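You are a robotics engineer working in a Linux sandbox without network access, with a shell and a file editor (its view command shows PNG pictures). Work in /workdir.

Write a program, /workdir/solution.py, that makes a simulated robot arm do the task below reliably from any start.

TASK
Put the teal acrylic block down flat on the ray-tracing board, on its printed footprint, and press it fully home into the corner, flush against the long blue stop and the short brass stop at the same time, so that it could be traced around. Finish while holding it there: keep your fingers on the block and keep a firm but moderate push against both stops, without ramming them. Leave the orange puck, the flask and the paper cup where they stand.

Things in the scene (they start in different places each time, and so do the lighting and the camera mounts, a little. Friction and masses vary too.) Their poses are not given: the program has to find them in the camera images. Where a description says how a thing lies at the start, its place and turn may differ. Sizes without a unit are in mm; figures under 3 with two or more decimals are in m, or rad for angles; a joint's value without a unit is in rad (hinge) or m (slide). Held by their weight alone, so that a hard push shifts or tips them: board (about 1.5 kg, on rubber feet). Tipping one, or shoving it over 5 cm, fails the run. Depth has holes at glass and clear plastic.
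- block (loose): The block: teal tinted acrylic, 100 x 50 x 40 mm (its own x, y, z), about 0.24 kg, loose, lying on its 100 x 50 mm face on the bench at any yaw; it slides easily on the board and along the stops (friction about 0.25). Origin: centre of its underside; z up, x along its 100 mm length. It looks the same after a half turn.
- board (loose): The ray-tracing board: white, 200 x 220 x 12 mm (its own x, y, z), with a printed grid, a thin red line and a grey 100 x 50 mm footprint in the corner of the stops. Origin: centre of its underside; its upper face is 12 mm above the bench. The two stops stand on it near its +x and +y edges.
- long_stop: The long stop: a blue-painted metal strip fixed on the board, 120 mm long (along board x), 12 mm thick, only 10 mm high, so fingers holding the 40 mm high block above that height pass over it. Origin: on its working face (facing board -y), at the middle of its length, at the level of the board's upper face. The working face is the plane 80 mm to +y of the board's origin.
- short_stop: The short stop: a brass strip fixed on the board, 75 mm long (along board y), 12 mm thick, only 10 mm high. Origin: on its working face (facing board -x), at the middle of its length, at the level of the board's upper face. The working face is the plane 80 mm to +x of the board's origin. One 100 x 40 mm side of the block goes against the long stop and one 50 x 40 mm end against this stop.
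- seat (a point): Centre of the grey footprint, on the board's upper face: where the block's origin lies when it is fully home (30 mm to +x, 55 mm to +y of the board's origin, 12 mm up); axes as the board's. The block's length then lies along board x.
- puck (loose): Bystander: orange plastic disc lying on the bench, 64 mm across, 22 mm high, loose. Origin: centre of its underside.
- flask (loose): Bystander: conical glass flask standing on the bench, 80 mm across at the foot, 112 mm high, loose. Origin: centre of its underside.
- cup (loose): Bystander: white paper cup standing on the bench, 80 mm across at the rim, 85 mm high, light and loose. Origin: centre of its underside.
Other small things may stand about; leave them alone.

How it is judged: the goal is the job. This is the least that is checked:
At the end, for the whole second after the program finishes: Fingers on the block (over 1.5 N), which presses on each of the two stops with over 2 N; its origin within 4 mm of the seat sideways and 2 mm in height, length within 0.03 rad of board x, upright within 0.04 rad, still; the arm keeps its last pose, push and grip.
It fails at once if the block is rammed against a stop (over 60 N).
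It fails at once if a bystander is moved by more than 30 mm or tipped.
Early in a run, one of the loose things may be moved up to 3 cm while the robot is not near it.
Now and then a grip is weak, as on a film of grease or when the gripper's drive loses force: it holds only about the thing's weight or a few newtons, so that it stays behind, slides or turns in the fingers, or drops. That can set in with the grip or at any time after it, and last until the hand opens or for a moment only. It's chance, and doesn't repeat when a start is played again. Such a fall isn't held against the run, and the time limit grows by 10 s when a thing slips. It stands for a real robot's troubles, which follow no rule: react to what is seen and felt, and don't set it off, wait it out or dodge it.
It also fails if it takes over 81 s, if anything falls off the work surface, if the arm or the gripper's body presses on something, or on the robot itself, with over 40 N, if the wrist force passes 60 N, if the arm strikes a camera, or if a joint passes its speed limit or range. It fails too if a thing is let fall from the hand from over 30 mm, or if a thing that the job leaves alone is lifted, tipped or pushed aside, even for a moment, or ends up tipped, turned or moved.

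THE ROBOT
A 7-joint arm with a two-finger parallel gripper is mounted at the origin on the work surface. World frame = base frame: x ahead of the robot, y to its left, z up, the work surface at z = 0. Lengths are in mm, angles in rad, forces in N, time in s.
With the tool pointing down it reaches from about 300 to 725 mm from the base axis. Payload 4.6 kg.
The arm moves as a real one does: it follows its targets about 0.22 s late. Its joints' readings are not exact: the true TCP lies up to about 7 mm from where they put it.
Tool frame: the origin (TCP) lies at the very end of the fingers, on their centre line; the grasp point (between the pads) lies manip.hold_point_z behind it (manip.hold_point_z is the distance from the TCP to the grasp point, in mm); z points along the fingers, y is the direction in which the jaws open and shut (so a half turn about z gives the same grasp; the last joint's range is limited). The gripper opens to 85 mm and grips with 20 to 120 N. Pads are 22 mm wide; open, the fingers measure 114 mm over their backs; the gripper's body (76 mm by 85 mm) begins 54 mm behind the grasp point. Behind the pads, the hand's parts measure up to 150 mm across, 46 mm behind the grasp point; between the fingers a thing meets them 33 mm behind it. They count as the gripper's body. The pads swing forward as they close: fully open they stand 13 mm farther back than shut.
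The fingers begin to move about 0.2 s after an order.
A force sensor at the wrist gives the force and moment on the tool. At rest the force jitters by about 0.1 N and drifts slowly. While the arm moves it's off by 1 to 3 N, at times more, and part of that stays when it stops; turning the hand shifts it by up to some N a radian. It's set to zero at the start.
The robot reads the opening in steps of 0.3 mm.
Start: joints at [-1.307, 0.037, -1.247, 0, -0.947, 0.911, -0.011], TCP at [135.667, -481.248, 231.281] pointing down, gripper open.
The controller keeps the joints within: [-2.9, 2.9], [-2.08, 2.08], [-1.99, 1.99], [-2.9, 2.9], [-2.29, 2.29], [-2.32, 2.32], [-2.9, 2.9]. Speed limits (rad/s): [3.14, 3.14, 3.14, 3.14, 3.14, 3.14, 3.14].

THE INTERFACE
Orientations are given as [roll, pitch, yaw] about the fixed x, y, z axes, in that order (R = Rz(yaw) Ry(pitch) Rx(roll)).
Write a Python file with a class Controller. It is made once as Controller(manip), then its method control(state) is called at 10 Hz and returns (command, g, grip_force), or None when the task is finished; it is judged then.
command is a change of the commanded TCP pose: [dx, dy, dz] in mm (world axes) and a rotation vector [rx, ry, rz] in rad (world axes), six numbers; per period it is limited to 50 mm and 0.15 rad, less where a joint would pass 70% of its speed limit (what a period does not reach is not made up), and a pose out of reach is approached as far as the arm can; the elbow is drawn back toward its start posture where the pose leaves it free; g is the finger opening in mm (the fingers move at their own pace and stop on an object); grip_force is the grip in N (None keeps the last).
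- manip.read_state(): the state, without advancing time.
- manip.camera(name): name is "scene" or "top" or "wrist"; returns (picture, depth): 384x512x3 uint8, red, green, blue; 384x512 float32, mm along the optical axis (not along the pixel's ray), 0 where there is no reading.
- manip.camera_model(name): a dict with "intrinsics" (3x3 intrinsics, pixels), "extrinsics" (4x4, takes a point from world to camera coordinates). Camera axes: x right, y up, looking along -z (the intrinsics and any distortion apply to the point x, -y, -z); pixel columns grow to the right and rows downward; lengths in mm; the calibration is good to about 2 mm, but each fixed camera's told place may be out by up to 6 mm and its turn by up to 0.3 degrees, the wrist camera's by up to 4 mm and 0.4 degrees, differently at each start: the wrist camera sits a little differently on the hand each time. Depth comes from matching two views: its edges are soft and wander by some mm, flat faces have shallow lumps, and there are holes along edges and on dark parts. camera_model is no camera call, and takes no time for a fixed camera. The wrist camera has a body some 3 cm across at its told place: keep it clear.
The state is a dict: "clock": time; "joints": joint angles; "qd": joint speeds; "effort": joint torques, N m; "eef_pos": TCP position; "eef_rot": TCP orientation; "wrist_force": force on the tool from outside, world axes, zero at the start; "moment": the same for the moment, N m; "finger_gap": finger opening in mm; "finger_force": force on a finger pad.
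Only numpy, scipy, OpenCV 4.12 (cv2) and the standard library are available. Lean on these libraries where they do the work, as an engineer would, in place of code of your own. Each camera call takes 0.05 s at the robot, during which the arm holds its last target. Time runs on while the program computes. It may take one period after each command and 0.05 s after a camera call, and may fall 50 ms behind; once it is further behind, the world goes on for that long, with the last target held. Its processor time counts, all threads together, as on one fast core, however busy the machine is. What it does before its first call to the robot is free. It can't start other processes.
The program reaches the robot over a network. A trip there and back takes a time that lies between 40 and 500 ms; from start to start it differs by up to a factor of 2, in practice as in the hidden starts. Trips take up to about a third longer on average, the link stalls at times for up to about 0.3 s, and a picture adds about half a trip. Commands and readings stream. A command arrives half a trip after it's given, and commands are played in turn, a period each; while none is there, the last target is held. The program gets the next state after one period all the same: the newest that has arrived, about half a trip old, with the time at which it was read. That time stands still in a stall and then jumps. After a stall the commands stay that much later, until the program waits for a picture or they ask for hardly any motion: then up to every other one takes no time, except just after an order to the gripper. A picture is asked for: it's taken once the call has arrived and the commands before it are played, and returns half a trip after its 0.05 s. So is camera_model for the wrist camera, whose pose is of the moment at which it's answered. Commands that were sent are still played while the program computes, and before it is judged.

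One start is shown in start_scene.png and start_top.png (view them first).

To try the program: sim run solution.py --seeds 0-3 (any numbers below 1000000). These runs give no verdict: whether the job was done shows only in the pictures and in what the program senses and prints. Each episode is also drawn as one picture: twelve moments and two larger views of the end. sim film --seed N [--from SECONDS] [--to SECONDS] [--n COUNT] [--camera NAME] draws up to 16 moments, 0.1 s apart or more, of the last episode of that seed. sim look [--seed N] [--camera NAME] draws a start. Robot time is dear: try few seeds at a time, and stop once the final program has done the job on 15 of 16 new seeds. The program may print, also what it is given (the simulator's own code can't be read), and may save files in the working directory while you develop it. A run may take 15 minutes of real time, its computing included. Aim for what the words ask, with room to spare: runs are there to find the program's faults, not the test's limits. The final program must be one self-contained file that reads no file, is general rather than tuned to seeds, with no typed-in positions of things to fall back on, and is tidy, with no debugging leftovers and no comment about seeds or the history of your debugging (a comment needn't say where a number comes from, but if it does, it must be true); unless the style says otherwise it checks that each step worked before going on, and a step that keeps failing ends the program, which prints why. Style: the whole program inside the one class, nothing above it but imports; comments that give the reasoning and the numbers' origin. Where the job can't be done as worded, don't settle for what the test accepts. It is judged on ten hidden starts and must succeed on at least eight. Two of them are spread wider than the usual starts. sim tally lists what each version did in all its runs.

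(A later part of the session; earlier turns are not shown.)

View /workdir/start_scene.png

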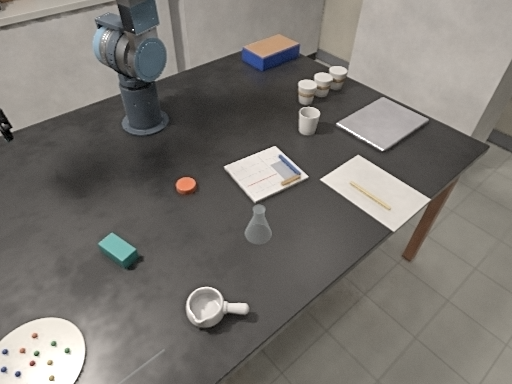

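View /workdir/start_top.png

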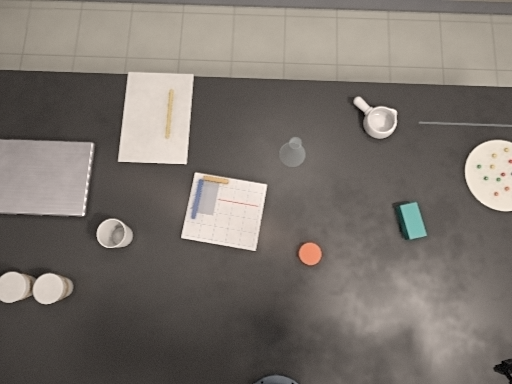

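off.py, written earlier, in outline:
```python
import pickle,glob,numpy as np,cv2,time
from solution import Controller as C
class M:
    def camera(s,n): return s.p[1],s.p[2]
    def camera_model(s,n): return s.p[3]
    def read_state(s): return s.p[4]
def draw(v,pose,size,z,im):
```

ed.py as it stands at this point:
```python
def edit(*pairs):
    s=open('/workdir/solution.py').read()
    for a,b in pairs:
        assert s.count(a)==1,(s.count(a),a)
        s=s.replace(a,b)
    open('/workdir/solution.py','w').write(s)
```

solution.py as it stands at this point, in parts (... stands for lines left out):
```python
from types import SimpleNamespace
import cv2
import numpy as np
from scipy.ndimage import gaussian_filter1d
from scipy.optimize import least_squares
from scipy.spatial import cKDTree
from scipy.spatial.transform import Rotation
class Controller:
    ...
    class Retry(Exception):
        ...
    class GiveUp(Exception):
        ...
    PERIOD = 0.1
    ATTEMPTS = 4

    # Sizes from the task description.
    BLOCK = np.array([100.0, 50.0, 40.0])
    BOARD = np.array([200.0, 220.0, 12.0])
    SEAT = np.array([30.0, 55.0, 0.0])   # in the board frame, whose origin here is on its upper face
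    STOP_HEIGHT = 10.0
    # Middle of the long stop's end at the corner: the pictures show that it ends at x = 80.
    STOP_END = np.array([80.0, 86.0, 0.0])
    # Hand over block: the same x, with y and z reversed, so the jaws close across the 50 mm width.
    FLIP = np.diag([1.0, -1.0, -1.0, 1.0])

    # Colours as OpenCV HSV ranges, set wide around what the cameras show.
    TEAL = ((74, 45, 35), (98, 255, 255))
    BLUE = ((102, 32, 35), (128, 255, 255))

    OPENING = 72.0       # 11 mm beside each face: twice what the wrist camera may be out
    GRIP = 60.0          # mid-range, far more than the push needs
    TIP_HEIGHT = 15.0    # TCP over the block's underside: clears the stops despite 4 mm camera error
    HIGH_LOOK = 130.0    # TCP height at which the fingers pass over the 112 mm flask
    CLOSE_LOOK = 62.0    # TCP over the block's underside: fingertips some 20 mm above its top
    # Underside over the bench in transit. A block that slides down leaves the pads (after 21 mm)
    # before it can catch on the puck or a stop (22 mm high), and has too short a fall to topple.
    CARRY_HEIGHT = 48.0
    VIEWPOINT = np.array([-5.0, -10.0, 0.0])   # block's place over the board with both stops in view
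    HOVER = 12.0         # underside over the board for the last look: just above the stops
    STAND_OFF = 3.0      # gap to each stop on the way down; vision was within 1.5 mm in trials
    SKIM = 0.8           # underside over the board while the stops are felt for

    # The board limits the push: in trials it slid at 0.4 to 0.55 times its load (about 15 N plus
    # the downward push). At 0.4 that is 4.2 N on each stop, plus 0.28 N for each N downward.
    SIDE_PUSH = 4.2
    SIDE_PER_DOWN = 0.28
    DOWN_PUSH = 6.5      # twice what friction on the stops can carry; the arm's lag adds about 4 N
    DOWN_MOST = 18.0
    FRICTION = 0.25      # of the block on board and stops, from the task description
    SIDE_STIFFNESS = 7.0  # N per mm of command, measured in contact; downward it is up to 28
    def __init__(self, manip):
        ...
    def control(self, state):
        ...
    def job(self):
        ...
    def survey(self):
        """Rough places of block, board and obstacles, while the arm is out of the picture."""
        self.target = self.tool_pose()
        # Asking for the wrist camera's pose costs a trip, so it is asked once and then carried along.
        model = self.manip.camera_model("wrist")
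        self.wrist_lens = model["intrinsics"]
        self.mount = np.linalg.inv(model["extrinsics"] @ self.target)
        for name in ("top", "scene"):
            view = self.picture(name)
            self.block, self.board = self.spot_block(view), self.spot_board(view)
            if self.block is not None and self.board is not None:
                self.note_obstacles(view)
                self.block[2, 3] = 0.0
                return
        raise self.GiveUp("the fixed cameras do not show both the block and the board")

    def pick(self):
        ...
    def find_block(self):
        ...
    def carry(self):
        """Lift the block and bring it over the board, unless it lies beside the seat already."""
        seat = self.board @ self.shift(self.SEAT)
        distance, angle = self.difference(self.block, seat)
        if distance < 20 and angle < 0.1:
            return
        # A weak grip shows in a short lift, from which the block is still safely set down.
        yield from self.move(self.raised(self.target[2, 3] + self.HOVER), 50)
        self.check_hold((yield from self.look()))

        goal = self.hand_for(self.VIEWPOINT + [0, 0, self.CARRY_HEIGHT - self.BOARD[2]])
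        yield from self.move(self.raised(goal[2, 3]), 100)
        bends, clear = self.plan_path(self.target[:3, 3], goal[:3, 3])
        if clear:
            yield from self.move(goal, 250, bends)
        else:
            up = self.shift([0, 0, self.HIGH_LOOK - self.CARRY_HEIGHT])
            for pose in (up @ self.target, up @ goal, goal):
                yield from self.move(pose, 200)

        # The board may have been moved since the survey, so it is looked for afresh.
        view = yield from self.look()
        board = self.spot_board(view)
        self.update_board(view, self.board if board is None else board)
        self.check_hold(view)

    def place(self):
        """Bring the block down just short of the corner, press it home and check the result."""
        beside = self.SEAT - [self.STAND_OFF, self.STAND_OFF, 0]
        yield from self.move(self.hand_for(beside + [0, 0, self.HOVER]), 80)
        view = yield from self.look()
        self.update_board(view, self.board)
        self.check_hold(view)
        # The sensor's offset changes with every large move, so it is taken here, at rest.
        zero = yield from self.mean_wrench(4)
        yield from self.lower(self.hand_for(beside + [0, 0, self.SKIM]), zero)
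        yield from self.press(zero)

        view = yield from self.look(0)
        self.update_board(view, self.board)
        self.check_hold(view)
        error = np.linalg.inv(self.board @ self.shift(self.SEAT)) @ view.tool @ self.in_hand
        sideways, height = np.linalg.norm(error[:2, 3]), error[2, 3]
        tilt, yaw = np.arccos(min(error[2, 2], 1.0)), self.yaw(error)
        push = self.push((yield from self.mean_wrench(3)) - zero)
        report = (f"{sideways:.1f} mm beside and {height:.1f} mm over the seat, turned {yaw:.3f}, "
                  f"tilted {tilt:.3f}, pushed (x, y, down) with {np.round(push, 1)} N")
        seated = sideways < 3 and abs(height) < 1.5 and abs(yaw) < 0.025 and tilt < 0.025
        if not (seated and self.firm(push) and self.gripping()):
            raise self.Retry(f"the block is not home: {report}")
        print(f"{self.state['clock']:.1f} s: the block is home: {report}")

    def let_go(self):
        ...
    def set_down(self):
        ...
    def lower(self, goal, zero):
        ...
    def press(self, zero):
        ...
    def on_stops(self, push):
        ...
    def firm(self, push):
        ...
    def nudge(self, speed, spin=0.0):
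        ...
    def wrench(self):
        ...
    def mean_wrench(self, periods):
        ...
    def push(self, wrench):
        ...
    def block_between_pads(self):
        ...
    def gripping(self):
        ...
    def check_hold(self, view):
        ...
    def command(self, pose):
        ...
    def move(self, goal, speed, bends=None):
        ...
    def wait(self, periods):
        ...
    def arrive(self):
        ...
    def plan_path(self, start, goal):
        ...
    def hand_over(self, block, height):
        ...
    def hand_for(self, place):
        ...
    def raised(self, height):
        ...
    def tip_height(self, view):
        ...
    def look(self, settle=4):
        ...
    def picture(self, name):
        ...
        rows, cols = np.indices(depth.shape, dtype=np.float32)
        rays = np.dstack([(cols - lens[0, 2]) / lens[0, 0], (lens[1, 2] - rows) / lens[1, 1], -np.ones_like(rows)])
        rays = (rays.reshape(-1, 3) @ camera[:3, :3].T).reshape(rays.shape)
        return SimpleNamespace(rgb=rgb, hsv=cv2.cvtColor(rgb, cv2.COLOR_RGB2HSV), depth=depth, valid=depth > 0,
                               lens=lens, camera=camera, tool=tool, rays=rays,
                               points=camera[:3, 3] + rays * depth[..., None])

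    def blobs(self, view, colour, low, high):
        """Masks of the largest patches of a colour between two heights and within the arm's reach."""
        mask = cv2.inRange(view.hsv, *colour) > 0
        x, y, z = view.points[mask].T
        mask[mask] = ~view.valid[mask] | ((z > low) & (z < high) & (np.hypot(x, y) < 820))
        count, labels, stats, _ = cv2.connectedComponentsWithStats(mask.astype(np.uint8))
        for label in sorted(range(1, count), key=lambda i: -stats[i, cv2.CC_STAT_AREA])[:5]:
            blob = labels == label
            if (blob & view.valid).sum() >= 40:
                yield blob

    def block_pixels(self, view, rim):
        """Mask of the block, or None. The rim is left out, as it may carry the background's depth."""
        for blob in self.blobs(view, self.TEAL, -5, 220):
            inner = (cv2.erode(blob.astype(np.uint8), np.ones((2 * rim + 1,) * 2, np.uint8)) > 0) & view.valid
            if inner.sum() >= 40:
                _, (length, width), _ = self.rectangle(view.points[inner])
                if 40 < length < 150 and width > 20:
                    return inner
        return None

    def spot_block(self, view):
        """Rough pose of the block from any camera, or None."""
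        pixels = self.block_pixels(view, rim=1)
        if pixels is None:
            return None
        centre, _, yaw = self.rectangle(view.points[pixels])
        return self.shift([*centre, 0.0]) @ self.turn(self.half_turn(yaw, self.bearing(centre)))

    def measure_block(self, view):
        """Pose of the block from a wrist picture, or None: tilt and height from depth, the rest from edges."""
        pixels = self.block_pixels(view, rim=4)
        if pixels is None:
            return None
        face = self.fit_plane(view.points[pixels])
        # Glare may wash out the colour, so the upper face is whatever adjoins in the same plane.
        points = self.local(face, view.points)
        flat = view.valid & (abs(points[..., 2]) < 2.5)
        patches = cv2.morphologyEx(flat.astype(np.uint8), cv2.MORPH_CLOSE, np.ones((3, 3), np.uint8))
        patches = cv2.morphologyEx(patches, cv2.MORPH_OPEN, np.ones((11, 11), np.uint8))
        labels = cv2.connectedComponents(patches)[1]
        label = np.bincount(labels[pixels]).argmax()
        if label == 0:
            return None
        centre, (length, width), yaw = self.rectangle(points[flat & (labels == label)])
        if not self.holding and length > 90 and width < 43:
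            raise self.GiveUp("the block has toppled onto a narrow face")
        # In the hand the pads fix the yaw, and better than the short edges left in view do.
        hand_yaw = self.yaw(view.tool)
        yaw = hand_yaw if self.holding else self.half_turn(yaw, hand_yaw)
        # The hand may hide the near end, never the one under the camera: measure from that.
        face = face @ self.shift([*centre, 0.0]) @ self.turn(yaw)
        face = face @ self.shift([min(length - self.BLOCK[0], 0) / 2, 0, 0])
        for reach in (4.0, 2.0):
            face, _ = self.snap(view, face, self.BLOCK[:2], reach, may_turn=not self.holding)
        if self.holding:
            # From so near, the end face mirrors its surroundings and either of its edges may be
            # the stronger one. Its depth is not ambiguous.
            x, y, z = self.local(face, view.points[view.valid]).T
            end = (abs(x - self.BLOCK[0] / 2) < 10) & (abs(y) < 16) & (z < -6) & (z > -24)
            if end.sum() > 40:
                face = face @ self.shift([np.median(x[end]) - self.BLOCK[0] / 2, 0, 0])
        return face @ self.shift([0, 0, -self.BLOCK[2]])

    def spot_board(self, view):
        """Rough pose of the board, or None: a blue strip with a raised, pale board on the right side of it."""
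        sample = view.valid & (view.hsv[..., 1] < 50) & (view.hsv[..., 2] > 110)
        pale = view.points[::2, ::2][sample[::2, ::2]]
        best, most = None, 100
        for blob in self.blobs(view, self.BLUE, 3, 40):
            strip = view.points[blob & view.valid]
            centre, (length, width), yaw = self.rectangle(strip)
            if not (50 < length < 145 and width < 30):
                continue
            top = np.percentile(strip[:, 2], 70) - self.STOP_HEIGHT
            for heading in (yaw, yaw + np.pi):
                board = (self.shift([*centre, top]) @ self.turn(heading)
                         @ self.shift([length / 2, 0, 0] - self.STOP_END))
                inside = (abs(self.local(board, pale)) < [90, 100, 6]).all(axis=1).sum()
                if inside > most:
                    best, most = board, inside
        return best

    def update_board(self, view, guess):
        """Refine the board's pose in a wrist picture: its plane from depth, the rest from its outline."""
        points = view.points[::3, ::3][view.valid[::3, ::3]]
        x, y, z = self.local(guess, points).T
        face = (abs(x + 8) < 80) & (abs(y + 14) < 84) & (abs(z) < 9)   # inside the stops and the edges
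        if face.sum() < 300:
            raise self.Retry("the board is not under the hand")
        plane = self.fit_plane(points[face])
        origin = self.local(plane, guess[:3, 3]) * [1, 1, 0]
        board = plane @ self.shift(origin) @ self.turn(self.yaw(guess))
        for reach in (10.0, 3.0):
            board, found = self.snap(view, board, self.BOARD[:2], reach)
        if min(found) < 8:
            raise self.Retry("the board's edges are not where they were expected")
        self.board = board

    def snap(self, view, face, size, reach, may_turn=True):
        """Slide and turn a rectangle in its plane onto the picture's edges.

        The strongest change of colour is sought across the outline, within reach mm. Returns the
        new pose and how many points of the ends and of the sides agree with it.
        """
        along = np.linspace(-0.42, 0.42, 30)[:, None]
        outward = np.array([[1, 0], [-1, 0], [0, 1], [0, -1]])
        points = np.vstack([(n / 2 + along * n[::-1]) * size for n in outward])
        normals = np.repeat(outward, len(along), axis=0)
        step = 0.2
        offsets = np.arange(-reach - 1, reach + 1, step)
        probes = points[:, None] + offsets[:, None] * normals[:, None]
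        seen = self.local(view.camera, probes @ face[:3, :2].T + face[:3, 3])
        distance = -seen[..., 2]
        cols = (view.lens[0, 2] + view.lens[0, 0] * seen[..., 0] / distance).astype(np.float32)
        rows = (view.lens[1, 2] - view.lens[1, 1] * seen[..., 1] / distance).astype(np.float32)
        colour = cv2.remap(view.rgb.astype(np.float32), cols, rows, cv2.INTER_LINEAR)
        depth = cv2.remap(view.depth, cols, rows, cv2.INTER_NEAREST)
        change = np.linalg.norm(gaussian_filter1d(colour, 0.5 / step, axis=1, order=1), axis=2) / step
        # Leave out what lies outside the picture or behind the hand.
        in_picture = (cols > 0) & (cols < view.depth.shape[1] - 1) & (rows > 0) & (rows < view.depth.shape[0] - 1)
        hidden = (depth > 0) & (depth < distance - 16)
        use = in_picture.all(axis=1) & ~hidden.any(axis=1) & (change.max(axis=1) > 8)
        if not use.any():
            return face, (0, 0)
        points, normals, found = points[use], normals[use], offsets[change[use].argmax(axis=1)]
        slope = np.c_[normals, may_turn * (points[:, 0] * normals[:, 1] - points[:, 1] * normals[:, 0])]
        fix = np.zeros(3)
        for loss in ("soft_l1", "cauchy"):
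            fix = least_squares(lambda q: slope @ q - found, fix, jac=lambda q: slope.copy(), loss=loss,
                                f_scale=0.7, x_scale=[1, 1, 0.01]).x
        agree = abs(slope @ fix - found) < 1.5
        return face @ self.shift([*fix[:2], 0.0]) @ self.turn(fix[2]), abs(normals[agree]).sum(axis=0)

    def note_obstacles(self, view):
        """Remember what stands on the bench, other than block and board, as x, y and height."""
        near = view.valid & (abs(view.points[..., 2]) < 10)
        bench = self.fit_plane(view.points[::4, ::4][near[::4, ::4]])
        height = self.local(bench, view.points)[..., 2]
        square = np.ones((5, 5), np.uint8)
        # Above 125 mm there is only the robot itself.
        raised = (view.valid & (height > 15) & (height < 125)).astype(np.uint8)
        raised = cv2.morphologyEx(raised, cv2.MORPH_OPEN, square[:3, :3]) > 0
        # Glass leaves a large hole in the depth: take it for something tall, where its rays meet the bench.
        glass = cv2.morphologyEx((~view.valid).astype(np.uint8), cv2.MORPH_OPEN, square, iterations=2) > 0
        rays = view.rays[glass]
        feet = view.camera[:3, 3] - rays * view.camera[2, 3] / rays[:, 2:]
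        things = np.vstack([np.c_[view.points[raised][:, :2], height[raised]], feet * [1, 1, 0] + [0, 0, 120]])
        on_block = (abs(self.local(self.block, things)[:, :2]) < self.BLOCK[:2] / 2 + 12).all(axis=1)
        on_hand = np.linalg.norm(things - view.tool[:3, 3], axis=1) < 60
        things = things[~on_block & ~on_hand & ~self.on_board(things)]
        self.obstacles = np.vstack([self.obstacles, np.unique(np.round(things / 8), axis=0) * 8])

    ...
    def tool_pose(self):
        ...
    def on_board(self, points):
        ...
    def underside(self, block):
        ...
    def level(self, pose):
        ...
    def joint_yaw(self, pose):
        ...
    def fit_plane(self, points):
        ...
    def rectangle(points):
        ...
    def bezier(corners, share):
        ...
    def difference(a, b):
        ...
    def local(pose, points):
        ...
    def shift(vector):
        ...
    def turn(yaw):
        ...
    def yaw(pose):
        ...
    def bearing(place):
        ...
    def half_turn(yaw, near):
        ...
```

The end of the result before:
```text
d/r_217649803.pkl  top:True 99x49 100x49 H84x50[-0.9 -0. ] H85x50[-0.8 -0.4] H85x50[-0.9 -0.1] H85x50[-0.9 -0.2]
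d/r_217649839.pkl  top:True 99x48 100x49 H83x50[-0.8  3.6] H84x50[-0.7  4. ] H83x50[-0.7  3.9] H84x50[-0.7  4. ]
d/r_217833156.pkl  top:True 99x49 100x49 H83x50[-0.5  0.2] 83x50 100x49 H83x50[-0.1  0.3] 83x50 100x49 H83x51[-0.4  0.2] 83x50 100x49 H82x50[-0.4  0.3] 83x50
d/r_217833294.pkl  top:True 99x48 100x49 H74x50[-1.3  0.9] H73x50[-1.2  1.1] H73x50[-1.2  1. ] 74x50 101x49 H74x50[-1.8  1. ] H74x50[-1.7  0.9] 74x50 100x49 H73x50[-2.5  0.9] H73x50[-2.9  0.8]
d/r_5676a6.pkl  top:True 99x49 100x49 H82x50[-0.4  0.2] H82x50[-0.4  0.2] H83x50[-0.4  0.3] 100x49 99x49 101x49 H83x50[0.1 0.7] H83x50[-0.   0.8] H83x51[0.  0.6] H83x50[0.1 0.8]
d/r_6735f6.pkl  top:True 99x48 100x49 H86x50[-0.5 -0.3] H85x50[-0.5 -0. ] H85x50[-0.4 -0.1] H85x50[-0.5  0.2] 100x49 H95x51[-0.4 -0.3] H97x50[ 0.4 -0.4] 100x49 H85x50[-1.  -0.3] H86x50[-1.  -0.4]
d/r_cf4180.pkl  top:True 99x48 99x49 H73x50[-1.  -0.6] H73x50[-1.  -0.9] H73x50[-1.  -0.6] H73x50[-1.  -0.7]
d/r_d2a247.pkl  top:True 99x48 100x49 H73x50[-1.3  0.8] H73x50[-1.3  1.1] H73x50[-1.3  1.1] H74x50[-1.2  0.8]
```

```bash
cd /workdir; cat solution.py tail.py > dev.py; sim run dev.py --seeds 6-11 | grep -v drawn
```

```text
seed 6: ran (32.64 s)
  peaks (forces smoothed over 0.04 s; joint_speed as a share of its limit): {'wrist_N': 15.06, 'joint_speed': 0.26}
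  printed:
    d/r_52f8e5.pkl
    31.2 s: the block is home: 0.6 mm beside and 0.0 mm over the seat, turned -0.001, tilted 0.002, pushed (x, y, down) with [6.7 6.7 9.6] N
seed 7: ran (46.93 s)
  peaks (forces smoothed over 0.04 s; joint_speed as a share of its limit): {'wrist_N': 17.31, 'joint_speed': 0.22}
  printed:
    d/r_1377bc.pkl
    13.0 s: the board's edges are not where they were expected
    22.7 s: the board's edges are not where they were expected
      [low finger force] 30.3 s 36.8 N gap 49.4
    32.4 s: the board's edges are not where they were expected
    41.9 s: the board's edges are not where they were expected
    Giving up: 4 attempts failed
seed 8: ran (38.09 s, 0.1 s of it while the program computed)
  peaks (forces smoothed over 0.04 s; joint_speed as a share of its limit): {'wrist_N': 16.64, 'joint_speed': 0.24}
  printed:
    d/r_7a1f8d.pkl
    36.5 s: the block is home: 0.6 mm beside and -0.0 mm over the seat, turned 0.006, tilted 0.002, pushed (x, y, down) with [ 8.1  7.5 10. ] N
seed 9: ran (41.75 s, 0.06 s of it while the program computed)
  peaks (forces smoothed over 0.04 s; joint_speed as a share of its limit): {'wrist_N': 24.59, 'joint_speed': 0.33}
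  printed:
    d/r_b3fc14.pkl
    11.6 s: the board's edges are not where they were expected
    23.0 s: the board's edges are not where they were expected
    30.1 s: the board's edges are not where they were expected
    37.3 s: the board's edges are not where they were expected
    Giving up: 4 attempts failed
seed 10: ran (40.78 s)
  peaks (forces smoothed over 0.04 s; joint_speed as a share of its limit): {'wrist_N': 15.29, 'joint_speed': 0.29}
  printed:
    d/r_dd9338.pkl
      [low finger force] 6.9 s 20.2 N gap 49.7
    8.0 s: the block has slid 11.3 mm and turned 0.00 in the hand
    39.3 s: the block is home: 0.9 mm beside and 0.1 mm over the seat, turned 0.001, tilted 0.005, pushed (x, y, down) with [ 7.   7.9 10.3] N
seed 11: ran (37.67 s)
  peaks (forces smoothed over 0.04 s; joint_speed as a share of its limit): {'wrist_N': 17.07, 'joint_speed': 0.4}
  printed:
    d/r_3e8de3.pkl
    36.1 s: the block is home: 1.0 mm beside and -0.2 mm over the seat, turned -0.003, tilted 0.001, pushed (x, y, down) with [ 7.6  7.1 10.6] N
6 run
```

```bash
cd /workdir; cat > bd.py <<'E'
import pickle,glob,sys,numpy as np,cv2
from off import *
ims=[]
for f in sys.argv[1:]:
  log,pics,B,ob=pickle.load(open(f'd/r_{f}.pkl','rb'));m=M();c=C(m);n=0
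  for i,p in enumerate(pics):
    m.p=p;c.state=p[4];c.holding=p[5]
    if p[0]=='wrist':c.wrist_lens=p[3]['intrinsics'];c.mount=np.linalg.inv(p[3]['extrinsics']@c.tool_pose())
    if i not in(0,4,5):continue
    v=c.picture(p[0]);im=v.rgb[...,::-1].copy();b=c.spot_board(v)
    print(f,i,b is not None and fmt(b))
    if b is not None: draw(v,b,c.BOARD[:2],0,im)
    if i==5:
        im[cv2.inRange(v.hsv,*c.BLUE)>0]=(255,0,255)
    ims.append(im)
cv2.imwrite('m.png',np.vstack([np.hstack(ims[i:i+3]) for i in range(0,len(ims),3)]))
E
python3 bd.py 1377bc b3fc14
```

View /workdir/m.png

```text
1377bc 0 [545.56  221.935  13.215] yaw -0.2067 n [0. 0.]
1377bc 4 [583.53  235.373  18.553] yaw -0.1961 n [0. 0.]
1377bc 5 [580.237 235.736  18.578] yaw -0.2305 n [0. 0.]
b3fc14 0 [472.515 163.216  11.859] yaw 0.2130 n [0. 0.]
b3fc14 4 [412.722 146.885  16.754] yaw 0.2239 n [0. 0.]
b3fc14 5 [415.981 147.484  16.9  ] yaw 0.2238 n [0. 0.]
```

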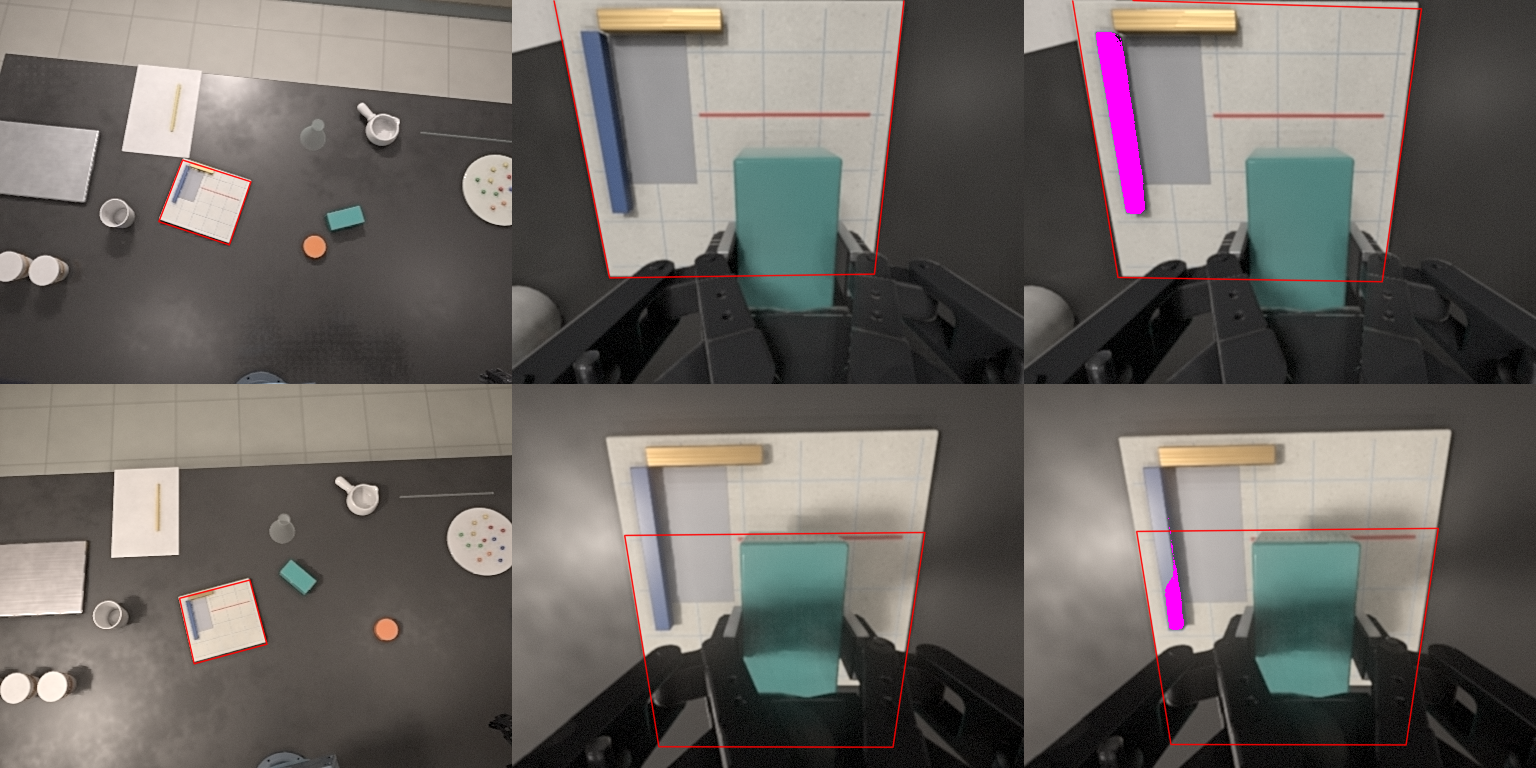

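```bash
cd /workdir; cp solution.py v2.py; python3 - <<'E'
from ed import edit
s=open('solution.py').read()
def seg(a,b): i=s.index(a); return s[i:s.index(b,i)]
edit((seg('    STOP_HEIGHT = 10.0','    # Hand over block'),'''    STOP_HEIGHT = 10.0
    # The stops as (x, y, x, y) boxes on the board; the pictures show that both run up to the corner.
    STOPS = ((-40, 80, 80, 92), (80, 5, 92, 80))
'''),
(seg('    # Colours as OpenCV','    OPENING = '),'''    TEAL = ((74, 45, 35), (98, 255, 255))   # OpenCV HSV, wide round the block's hue of about 86

'''),
('self.spot_block(view), self.spot_board(view)','self.spot_block(view), self.spot_board(view, range(0, 360, 5))'),
(seg('        # The board may have been moved since','    def place'),'''        yield from self.find_board()

    def find_board(self):
        """Look for the board afresh, as it may have been moved, and measure it from over its middle."""
        for _ in range(3):
            view = yield from self.look()
            self.check_hold(view)
            board = self.spot_board(view, np.degrees(self.yaw(self.board)) + np.arange(-24, 25, 2))
            if board is None:
                raise self.GiveUp("the board is not under the hand")
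            self.board = board
            goal = self.hand_for(self.VIEWPOINT)
            if self.difference(goal, self.target)[0] < 18:
                self.update_board(view)
                return
            yield from self.move(goal, 80)
        raise self.GiveUp("the board does not stay in one place")

'''),
('self.hand_for(self.VIEWPOINT + [0, 0, self.CARRY_HEIGHT - self.BOARD[2]])','self.hand_for(self.VIEWPOINT)'),
('''    VIEWPOINT = np.array([-5.0, -10.0, 0.0])   # block's place over the board with both stops in view
''','''    # The carried block's place over the board from which both stops and the edges are in view.
    VIEWPOINT = np.array([0.0, -10.0, CARRY_HEIGHT - BOARD[2]])
'''),
('''        self.update_board(view, self.board)
        self.check_hold(view)
        # The sensor''','''        self.check_hold(view)
        self.update_board(view)
        # The sensor'''),
('''        self.update_board(view, self.board)
        self.check_hold(view)
        error''','''        self.check_hold(view)
        self.update_board(view)
        error'''),
(seg('    def blobs(','    def spot_block'),'''    def block_pixels(self, view, rim):
        """Mask of the block, or None: the largest teal patch of its size within the arm's reach.

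        A rim is left out, as it may carry the background's depth.
        """
        teal = cv2.inRange(view.hsv, *self.TEAL)
        _, labels, stats, _ = cv2.connectedComponentsWithStats(teal)
        inner = (cv2.erode(teal, np.ones((2 * rim + 1,) * 2, np.uint8)) > 0) & view.valid
        for label in 1 + np.argsort(-stats[1:, cv2.CC_STAT_AREA])[:8]:
            pixels = inner & (labels == label)
            if pixels.sum() >= 40:
                points = view.points[pixels]
                centre, (length, width), _ = self.rectangle(points)
                on_bench = np.linalg.norm(centre) < 820 and 0 < np.median(points[:, 2]) < 220
                if on_bench and 40 < length < 150 and width > 20:
                    return pixels
        return None

'''),
(seg('        for reach in (4.0, 2.0):','        return face @ self.shift([0, 0, -self'),'''        for _ in range(2):
            face, _ = self.snap(view, face, self.BLOCK[:2], 4.0, may_turn=not self.holding)
'''),
(seg('    def spot_board','        points = view.points[::3'),'''    def spot_board(self, view, headings):
        """Rough pose of the board, or None: its relief is matched at each heading (in degrees).

        Shape is used rather than colour, which glare washes out of the stops.
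        """
        cell, half = 4.0, 42   # the template's half width in cells takes the board at any heading
        bench = self.bench(view)
        x, y, z = self.local(bench, view.points[view.valid]).T
        low = (z > -10) & (z < 32) & (np.linalg.norm(view.points[view.valid][:, :2], axis=1) < 850)
        x, y, z = x[low], y[low], z[low]
        corner = np.array([x.min(), y.min()]) - half * cell / 2
        cols, rows = np.round((np.c_[x, y] - corner) / cell).astype(int).T
        shape = (rows.max() + half, cols.max() + half)
        index = np.ravel_multi_index((rows, cols), shape)
        total, count = (np.bincount(index, w, np.prod(shape)).reshape(shape) for w in (z, None))
        height = total / np.maximum(count, 1)
        # Each cell votes for the nearest level: bench (0), board (12) or stop (22). Unseen ones abstain.
        plate = np.select([count == 0, height < 6, height < 17], [0, -1, 1], 0).astype(np.float32)
        ridge = (height >= 17).astype(np.float32)

        u, v = np.meshgrid(*[np.arange(-half, half + 1) * cell] * 2)
        best, most = None, 0.3 * np.prod(self.BOARD[:2]) / cell ** 2
        for yaw in np.radians(headings):
            a, b = u * np.cos(yaw) + v * np.sin(yaw), v * np.cos(yaw) - u * np.sin(yaw)
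            outside = np.maximum(abs(a) - self.BOARD[0] / 2, abs(b) - self.BOARD[1] / 2)
            stops = np.any([(a > x0) & (b > y0) & (a < x1) & (b < y1) for x0, y0, x1, y1 in self.STOPS], axis=0)
            # The stops are small but they alone tell the board's four sides apart, hence their weight.
            score = (cv2.filter2D(plate, -1, np.select([stops, outside < 0, outside < 16], [0.0, 1, -1]))
                     + cv2.filter2D(ridge, -1, np.select([stops, outside < 0], [4.0, -1])))
            _, peak, _, place = cv2.minMaxLoc(score)
            if peak > most:
                origin = corner + cell * np.array(place)
                best, most = bench @ self.shift([*origin, self.BOARD[2]]) @ self.turn(yaw), peak
        return None if best is None else self.level(best)

    def update_board(self, view):
        """Refine the board's pose in a wrist picture: its plane from depth, the rest from its outline."""
        guess = self.board
'''),
('for reach in (10.0, 3.0):','for reach in (10.0, 4.0):'),
(seg('        The strongest change of colour','        along = np.linspace'),'''        Within reach mm of the outline, the depth tells where the face ends, give or take a mm or
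        two; a change of colour near there gives the exact place. Returns the new pose and how
        many points of the ends and of the sides agree with it.
'''),
(seg('        use = in_picture','        slope = np.c_'),'''        on_face = np.where(depth > 0, depth < distance + 4, 0.5)   # holes count half
        brink = offsets[0] + step * on_face.sum(axis=1)
        use = in_picture.all(axis=1) & ~hidden.any(axis=1) & (abs(brink) < reach)
        if not use.any():
            return face, (0, 0)
        change *= np.exp(-0.5 * ((offsets - brink[:, None]) / 1.5) ** 2)
        found = np.where(change.max(axis=1) > 10, offsets[change.argmax(axis=1)], brink)
        points, normals, found = points[use], normals[use], found[use]
'''),
(seg('        near = view.valid & (abs(view.points[..., 2]) < 10)','        square = '),'''        height = self.local(self.bench(view), view.points)[..., 2]
'''),
('''    def note_obstacles(''','''    def bench(self, view):
        """The bench as this camera sees it, some mm off z = 0: the lowest large surface near there."""
        points = view.points[::4, ::4][view.valid[::4, ::4]]
        points = points[abs(points[:, 2] - 5) < 20]
        return self.fit_plane(points[abs(points[:, 2] - np.percentile(points[:, 2], 20)) < 7])

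    def note_obstacles('''),
('''    STOP_HEIGHT = 10.0
''',''),
)
E
cat > all2.py <<'E'
import pickle,glob,sys,numpy as np,cv2,time
from off import *
np.set_printoptions(precision=1)
for f in (sys.argv[1:] or sorted(glob.glob('d/r_*'))):
  log,pics,B,ob=pickle.load(open(f,'rb'));m=M();c=C(m);print(f,fmt(B))
  for i,p in enumerate(pics[:9]):
    m.p=p;c.state=p[4];c.holding=p[5]
    if p[0]!='wrist':
        v=c.picture(p[0]);t=time.process_time();c.board=b=c.spot_board(v,range(0,360,5));print('   top',fmt(b),'%.2f'%(time.process_time()-t));continue
    c.wrist_lens=p[3]['intrinsics'];c.mount=np.linalg.inv(p[3]['extrinsics']@c.tool_pose())
    v=c.picture(p[0]);k=c.measure_block(v);s='    %d %s'%(i,fmt(c.FLIP@np.linalg.inv(v.tool)@k)[:32])
    if not p[5]: s+=' W '+fmt(k)[:34]
    if p[5] and c.on_board(v.tool[:3,3]):
        t=time.process_time();b=c.spot_board(v,np.degrees(c.yaw(c.board))+np.arange(-24,25,2));s+=' spot '+(fmt(b)[:32] if b is not None else 'NONE')+' %.2f'%(time.process_time()-t)
        if b is not None:c.board=b
        try:c.update_board(v);s+=' fine '+fmt(c.board)[:32]+' rel'+str((np.linalg.inv(c.board@c.shift(c.SEAT))@k)[:3,3])
        except Exception as e:s+=str(e)
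    print(s)
E
OMP_NUM_THREADS=1 OPENBLAS_NUM_THREADS=1 python3 all2.py
```

```text
Traceback (most recent call last):
  File "/workdir/all2.py", line 2, in <module>
    from off import *
  File "/workdir/off.py", line 2, in <module>
    from solution import Controller as C
  File "/workdir/solution.py", line 691
    """Frame on the plane through most of the points, with x close to the world's."""
                                                                               ^
SyntaxError: unterminated string literal (detected at line 691)
```

```bash
cd /workdir; python3 - <<'E'
from ed import edit
edit(('''and of the sides agree with it.
''','''and of the sides agree with it.
        """
'''))
E
OMP_NUM_THREADS=1 OPENBLAS_NUM_THREADS=1 python3 all2.py
```

```text
d/r_1377bc.pkl [545.6 221.9  16.7] yaw -0.2067 n [0. 0.]
   top [552.3 224.2  13.8] yaw -0.1745 n [0. 0.] 1.90
    1 [  -0.4    6.  -125.4] yaw -0.00 W [ 545.  -194.2    5. ] yaw -1.2093
    2 [ -0.1  -1.1 -62.8] yaw 0.0007 n W [ 544.3 -194.6    4.7] yaw -1.2116
    3 [ -0.6   2.2 -15.3] yaw -0.0000 
    4 [ -0.5   1.8 -15.3] yaw -0.0000  spot [581.9 235.7  17.6] yaw -0.2095  0.21the board's edges are not where they were expected
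    5 [ -0.5   1.9 -15.3] yaw -0.0000  spot [581.4 236.4  17.6] yaw -0.2095  0.22the board's edges are not where they were expected
    6 [  0.7  -0.1 -61.5] yaw 0.0040 n W [539.4 212.2  17.5] yaw -0.2027 n 
    7 [ -0.3   1.7 -15.6] yaw -0.0000  spot [579.3 238.   17.8] yaw -0.2444  0.20the board's edges are not where they were expected
    8 [ -0.2   1.7 -15.6] yaw -0.0000  spot [584.  237.   17.6] yaw -0.2095  0.25the board's edges are not where they were expected
d/r_217649803.pkl [439.4 128.3  15. ] yaw -0.3232 n [-0. -0.]
   top [431.8 103.   14.4] yaw -0.3491 n [0. 0.] 2.01
    1 [ -10.1    3.1 -126.5] yaw 0.010 W [ 587.9 -291.3    3.9] yaw -0.0464
    2 [ -0.8   0.5 -62.7] yaw 0.0010 n W [ 587.4 -290.9    3.8] yaw -0.0445
    3 [ -0.5  -0.1 -15.2] yaw 0.0001 n
    4 [ -0.1  -0.6 -15.2] yaw 0.0001 n spot [439.3 127.6  14.8] yaw -0.3142  0.26 fine [439.1 127.7  15.2] yaw -0.3216  rel[-34.6 -94.8  36.8]
    5 [ -0.8  -0.4 -15.2] yaw 0.0001 n spot [438.4 127.1  14.5] yaw -0.3216  0.30 fine [439.4 128.5  15.1] yaw -0.3244  rel[-4.  -4.3 13.4]
    6 [ -0.6  -0.4 -15.2] yaw 0.0001 n spot [438.7 130.3  14.6] yaw -0.3244  0.25 fine [439.2 128.1  15. ] yaw -0.3227  rel[-0.   0.3 -0. ]
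d/r_217649839.pkl [462.5 345.5  16.8] yaw 0.3655 n [-0. -0.]
   top [453.3 351.2   7.4] yaw 0.3491 n [0. 0.] 1.92
    1 [   2.7    6.9 -125.1] yaw 0.004 W [ 578.1 -311.2    5.2] yaw -1.6129
    2 [ -0.2  -0.8 -62.9] yaw 0.0036 n W [ 577.4 -311.3    4.8] yaw -1.6089
    3 [ -0.5   3.5 -14.9] yaw -0.0000 
    4 [ -0.5   3.7 -14.9] yaw -0.0001  spot [461.2 347.4  16.8] yaw 0.3490 n 0.30 fine [462.  345.5  17.2] yaw 0.3681 n rel[-43.7 -59.2  36. ]
    5 [ -0.2   3.6 -14.9] yaw -0.0001  spot [464.7 342.3  16.4] yaw 0.4030 n 0.27 fine [462.3 345.8  16.8] yaw 0.3652 n rel[-3.7 -4.2 13.7]
    6 [ -0.6   3.6 -14.9] yaw -0.0001  spot [464.1 346.5  16.4] yaw 0.4001 n 0.27 fine [462.5 345.4  16.8] yaw 0.3662 n rel[-0.   0.4 -0. ]
d/r_217833156.pkl [390.7 238.5  17.7] yaw 0.0721 n [0. 0.]
   top [394.  240.   11.3] yaw 0.0873 n [0. 0.] 1.96
    1 [   7.5    7.  -125. ] yaw 0.037 W [ 564.  -322.6    5.4] yaw 0.7111 
    2 [  0.1   0.7 -62.6] yaw 0.0009 n W [ 563.6 -322.5    5.3] yaw 0.7113 
    3 [ -0.    0.1 -15. ] yaw 0.0000 n
    4 [ -0.   -0.1 -15. ] yaw 0.0085 n W [ 563.5 -322.9   53.5] yaw 0.7206 
    5 [ -3.9  -0.6 -61.9] yaw 0.0012 n W [ 563.7 -323.1    5.7] yaw 0.7102 
    6 [  0.1   0.2 -15.6] yaw -0.0000 
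    7 [  0.2   0.  -15.5] yaw 0.0025 n W [ 563.5 -323.2   53.4] yaw 0.7148 
    8 [ -3.7  -0.6 -62.3] yaw 0.0036 n W [ 564.  -323.3    5.6] yaw 0.7123 
d/r_217833294.pkl [546.8 139.3  13.3] yaw -0.3296 n [-0. -0.]
   top [534.9 139.7   8.3] yaw -0.3491 n [0. 0.] 1.75
    1 [   1.6    6.7 -128.3] yaw 0.025 W [ 559.  -292.3    2. ] yaw -1.2266
    2 [ -0.2  -0.5 -63.8] yaw 0.0025 n W [ 558.5 -292.4    0.7] yaw -1.2259
    3 [ -1.1   0.5 -14.6] yaw -0.0000 
    4 [ -0.9   0.7 -14.6] yaw -0.0001  spot [548.3 141.   13.6] yaw -0.3142  0.24 fine [545.4 140.3  14.1] yaw -0.3254  rel[-48.2 -69.6  35.7]
    5 [ -0.5   0.7 -14.6] yaw -0.0000  spot [547.4 135.9  13. ] yaw -0.2905  0.27 fine [546.4 139.3  13.4] yaw -0.3277  rel[-3.6 -3.6 12.9]
    6 [ -0.6   0.7 -14.5] yaw 0.0013 n W [580.1 175.8  26.9] yaw -0.3241 n 
    7 [  0.4   0.4 -61.7] yaw 0.0028 n W [580.7 176.4  14.1] yaw -0.3209 n 
    8 [ -1.2   0.6 -15.8] yaw -0.0000  spot [546.9 138.3  13.3] yaw -0.2928  0.27 fine [546.5 139.5  13.7] yaw -0.3272  rel[-3.9 -2.7 11.1]
d/r_3e8de3.pkl [600.9 115.7  16.1] yaw -0.3734 n [-0.  0.]
   top [591.7 115.9  11. ] yaw -0.3491 n [0. 0.] 1.90
    1 [  -3.9  -25.8 -126.5] yaw -0.00 W [ 500.1 -173.     3.8] yaw 0.6846 
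    2 [ -0.5   0.7 -63.4] yaw -0.0176  W [ 499.2 -173.     2.9] yaw 0.6692 
    3 [  0.1  -0.9 -15.5] yaw 0.0000 n
    4 [  0.   -1.1 -15.5] yaw 0.0001 n spot [603.1 115.2  16. ] yaw -0.3491  0.27 fine [600.2 115.5  16.4] yaw -0.3715  rel[-47.6 -69.8  35. ]
    5 [  0.1  -0.9 -15.5] yaw 0.0001 n spot [602.1 116.2  15.8] yaw -0.3715  0.29 fine [601.  115.7  16.1] yaw -0.3726  rel[-3.3 -3.4 12.5]
    6 [  0.1  -0.9 -15.5] yaw 0.0001 n spot [603.  116.9  15.8] yaw -0.3726  0.28 fine [600.9 115.6  16.1] yaw -0.3731  rel[ 0.2  1.  -0.2]
d/r_52f8e5.pkl [463.  183.2  18.3] yaw -0.0941 n [-0. -0.]
   top [456.1 182.1  10.4] yaw -0.0873 n [0. 0.] 1.60
    1 [  -3.3    5.4 -123.3] yaw 0.017 W [ 583.2 -195.8    7. ] yaw -1.4961
    2 [  0.   -1.1 -62.8] yaw 0.0023 n W [ 582.3 -196.     6.8] yaw -1.4941
    3 [ -0.5  -0.4 -15.3] yaw -0.0000 
    4 [ -0.4  -0.1 -15.2] yaw -0.0001  spot [465.4 184.5  18.6] yaw -0.0873  0.29 fine [462.1 183.1  19. ] yaw -0.0912  rel[-48.  -68.6  36.4]
    5 [ -0.3  -0.2 -15.2] yaw -0.0001  spot [464.2 181.9  18. ] yaw -0.0563  0.21 fine [462.5 183.2  18.4] yaw -0.0938  rel[-3.2 -3.4 12.9]
    6 [ -0.2  -0.2 -15.3] yaw -0.0001  spot [462.3 183.7  18. ] yaw -0.0939  0.24 fine [462.9 183.1  18.3] yaw -0.0938  rel[ 0.   0.5 -0. ]
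d/r_5676a6.pkl [401.  244.6  16.5] yaw 0.0716 n [-0. -0.]
   top [394.  240.   11.3] yaw 0.0873 n [0. 0.] 1.75
    1 [   7.5    7.1 -125. ] yaw 0.036 W [ 564.  -322.6    5.4] yaw 0.7104 
    2 [  0.1   0.7 -62.6] yaw 0.0015 n W [ 563.6 -322.5    5.3] yaw 0.7117 
    3 [ -0.    0.  -15.1] yaw 0.0000 n
    4 [  0.1  -0.1 -15. ] yaw 0.0000 n spot [402.1 245.6  16.5] yaw 0.0872 n 0.27 fine [399.8 243.7  17. ] yaw 0.0738 n rel[-43.5 -69.9  36.8]
    5 [  0.1  -0.1 -15. ] yaw -0.0000  spot [401.3 245.7  16.5] yaw 0.0738 n 0.27 fine [400.  243.7  17. ] yaw 0.0738 n rel[-43.7 -69.6  36.9]
    6 [  -4.    -6.9 -112.9] yaw 0.023 W [383.3 221.5  17. ] yaw 0.0950 n [
    7 [   3.4    1.6 -113.7] yaw -0.01 W [383.1 221.5  16.6] yaw 0.0890 n [
    8 [ -0.1  -0.2 -62.7] yaw 0.0084 n W [382.8 221.4  16.3] yaw 0.0872 n [
d/r_6735f6.pkl [465.9 185.5  18.4] yaw -0.0960 n [-0. -0.]
   top [456.1 182.1  10.4] yaw -0.0873 n [0. 0.] 1.72
    1 [  -4.9    1.9 -123.3] yaw 0.035 W [ 583.3 -195.9    7. ] yaw -1.4961
    2 [ -0.1  -1.2 -62.7] yaw 0.0032 n W [ 582.2 -195.9    6.8] yaw -1.4957
    3 [ -0.3  -0.4 -15.3] yaw -0.0000 
    4 [ -0.3  -0.1 -15.2] yaw -0.0001  spot [462.2 185.3  18.5] yaw -0.0873  0.23 fine [462.  183.1  19. ] yaw -0.0907  rel[-47.7 -68.6  36.4]
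    5 [ -0.2  -0.2 -15.3] yaw -0.0001  spot [461.7 182.6  18. ] yaw -0.0907  0.28 fine [462.5 183.2  18.4] yaw -0.0938  rel[-3.3 -3.3 12.8]
    6 [ -0.4   0.2 -15.2] yaw -0.0001  spot [463.3 185.7  18.1] yaw -0.0938  0.27 fine [464.4 184.5  18.5] yaw -0.0940  rel[-4.9 -3.7 -0. ]
    7 [  0.7  -0.4 -61.6] yaw 0.0016 n W [494.9 232.5  19.1] yaw -0.0920 n 
    8 [ -1.   -0.3 -26.8] yaw -0.0000  spot [465.4 184.   18.3] yaw -0.0940  0.27 fine [464.7 184.9  18.7] yaw -0.0939  rel[-6.  -5.6  0. ]
d/r_7a1f8d.pkl [558.7 221.   17.5] yaw 0.2310 n [-0. -0.]
   top [554.5 215.   14. ] yaw 0.2618 n [0. 0.] 1.61
    1 [   4.    23.  -125.8] yaw -0.01 W [ 501.4 -133.     4.5] yaw -1.1261
    2 [ -0.5  -0.4 -62.6] yaw -0.0010  W [ 500.8 -132.9    4.3] yaw -1.1269
    3 [ -0.5   1.7 -15.3] yaw -0.0000 
    4 [ -0.5   2.2 -15.3] yaw -0.0000  spot [557.8 222.7  17.1] yaw 0.2269 n 0.22 fine [558.5 220.5  17.6] yaw 0.2356 n rel[-45.5 -70.3  35.1]
    5 [ -0.4   2.1 -15.3] yaw -0.0001  spot [557.6 221.   17.1] yaw 0.2356 n 0.20 fine [558.7 221.   17.5] yaw 0.2312 n rel[-3.1 -3.8 12.3]
    6 [ -0.5   2.  -15.3] yaw -0.0001  spot [556.8 223.2  17.1] yaw 0.2312 n 0.21 fine [558.7 220.9  17.5] yaw 0.2316 n rel[-0.   0.4 -0. ]
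d/r_b3fc14.pkl [426.1 150.8  16.4] yaw 0.2238 n [-0. -0.]
   top [478.2 168.8  11.4] yaw 0.2618 n [0. 0.] 1.59
    1 [   2.8   22.8 -125.1] yaw -0.00 W [580.8 -52.7   5.2] yaw 0.8126 n [
    2 [ -0.5   1.1 -62.6] yaw 0.0018 n W [579.7 -52.5   5. ] yaw 0.8127 n [
    3 [ -0.5  -1.2 -15.4] yaw 0.0001 n
    4 [ -0.3  -1.5 -15.4] yaw 0.0001 n spot [477.4 162.2  16.8] yaw 0.2269 n 0.24 fine [477.1 162.9  17.3] yaw 0.2289 n rel[-38.6 -64.8  36.2]
    5 [ -0.3  -1.5 -15.4] yaw 0.0001 n spot [478.5 163.3  16.9] yaw 0.2289 n 0.31 fine [477.6 162.6  17.4] yaw 0.2296 n rel[-38.7 -64.1  36.1]
    6 [  1.9  -0.3 -62.1] yaw 0.0038 n W [471.9 151.7  17.2] yaw 0.2167 n [
    7 [ -1.3  -1.2 -15.7] yaw 0.0000 n spot [477.5 162.8  17.1] yaw 0.2296 n 0.22 fine [477.2 162.1  17.6] yaw 0.2299 n rel[-38.6 -65.3  11.1]
    8 [ -1.1  -1.1 -15.7] yaw 0.0000 n spot [478.9 161.4  16.9] yaw 0.2299 n 0.25 fine [477.4 162.7  17.4] yaw 0.2295 n rel[-38.6 -63.9  36. ]
d/r_cf4180.pkl [453.2 221.1  14.3] yaw -0.1675 n [-0. -0.]
   top [443.7 224.1  11.2] yaw -0.1745 n [0. 0.] 1.93
    1 [   7.   -25.  -127.1] yaw 0.030 W [ 572.3 -189.2    3.2] yaw 1.0486 
    2 [ -0.9  -0.1 -62.7] yaw 0.0015 n W [ 571.7 -189.8    2.8] yaw 1.0492 
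    3 [ -0.8  -1.  -15.6] yaw 0.0000 n
    4 [ -0.5  -1.3 -15.6] yaw 0.0000 n spot [455.7 220.6  14.5] yaw -0.1397  0.30 fine [452.9 221.1  14.9] yaw -0.1674  rel[-45.4 -67.8  36.5]
    5 [ -1.3  -1.  -15.6] yaw -0.0001  spot [452.9 222.4  14. ] yaw -0.1674  0.28 fine [453.2 221.4  14.4] yaw -0.1696  rel[-3.6 -3.2 12.7]
    6 [ -1.1  -1.  -15.6] yaw 0.0000 n spot [451.6 224.1  13.9] yaw -0.2046  0.24 fine [453.2 221.1  14.4] yaw -0.1675  rel[-0.3  0.5 -0.2]
d/r_d2a247.pkl [546.4 139.1  13.4] yaw -0.3280 n [-0. -0.]
   top [534.9 139.7   8.3] yaw -0.3491 n [0. 0.] 2.13
    1 [   1.6    6.7 -128.3] yaw 0.025 W [ 559.  -292.3    2. ] yaw -1.2266
    2 [ -0.2  -0.4 -63.8] yaw 0.0027 n W [ 558.5 -292.4    0.7] yaw -1.2257
    3 [ -1.1   0.6 -14.6] yaw -0.0000 
    4 [ -0.9   0.9 -14.6] yaw -0.0001  spot [546.  141.8  13.6] yaw -0.3491  0.25 fine [545.4 140.3  14. ] yaw -0.3257  rel[-48.1 -69.4  35.2]
    5 [ -0.5   0.8 -14.5] yaw -0.0001  spot [547.4 139.5  13. ] yaw -0.3258  0.28 fine [546.4 139.4  13.4] yaw -0.3278  rel[-3.4 -3.7 12.9]
    6 [ -0.6   0.7 -14.5] yaw -0.0001  spot [548.8 137.3  13. ] yaw -0.2929  0.27 fine [546.3 138.9  13.4] yaw -0.3274  rel[ 0.4  0.7 -0.1]
d/r_dd9338.pkl [527.6 248.   14.1] yaw -0.2754 n [-0. -0.]
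   top [537.3 232.2  12.2] yaw -0.2618 n [0. 0.] 2.06
    1 [  -2.     7.1 -128.3] yaw 0.027 W [ 466.3 -317.8    2.1] yaw -1.5652
    2 [ -0.7  -1.  -62.9] yaw 0.0011 n W [ 465.5 -317.2    1.7] yaw -1.5624
    3 [ -0.    3.  -26.3] yaw -0.0000 
    4 [ -0.    3.1 -26.6] yaw -0.0000 
    5 [  0.7   0.5 -61.8] yaw 0.0001 n W [ 469.5 -317.5    2.1] yaw -1.5700
    6 [ -0.4   3.2 -15.5] yaw -0.0001 
    7 [ -0.3   3.1 -15.7] yaw -0.0001  spot [525.9 248.3  14.3] yaw -0.2619  0.28 fine [526.7 247.8  14.8] yaw -0.2719  rel[-25.1 -77.1  35.6]
    8 [ -0.2   3.3 -15.7] yaw -0.0000  spot [528.4 247.5  13.5] yaw -0.2720  0.27 fine [527.2 248.2  14. ] yaw -0.2746  rel[-2.8 -3.8 13.1]
```

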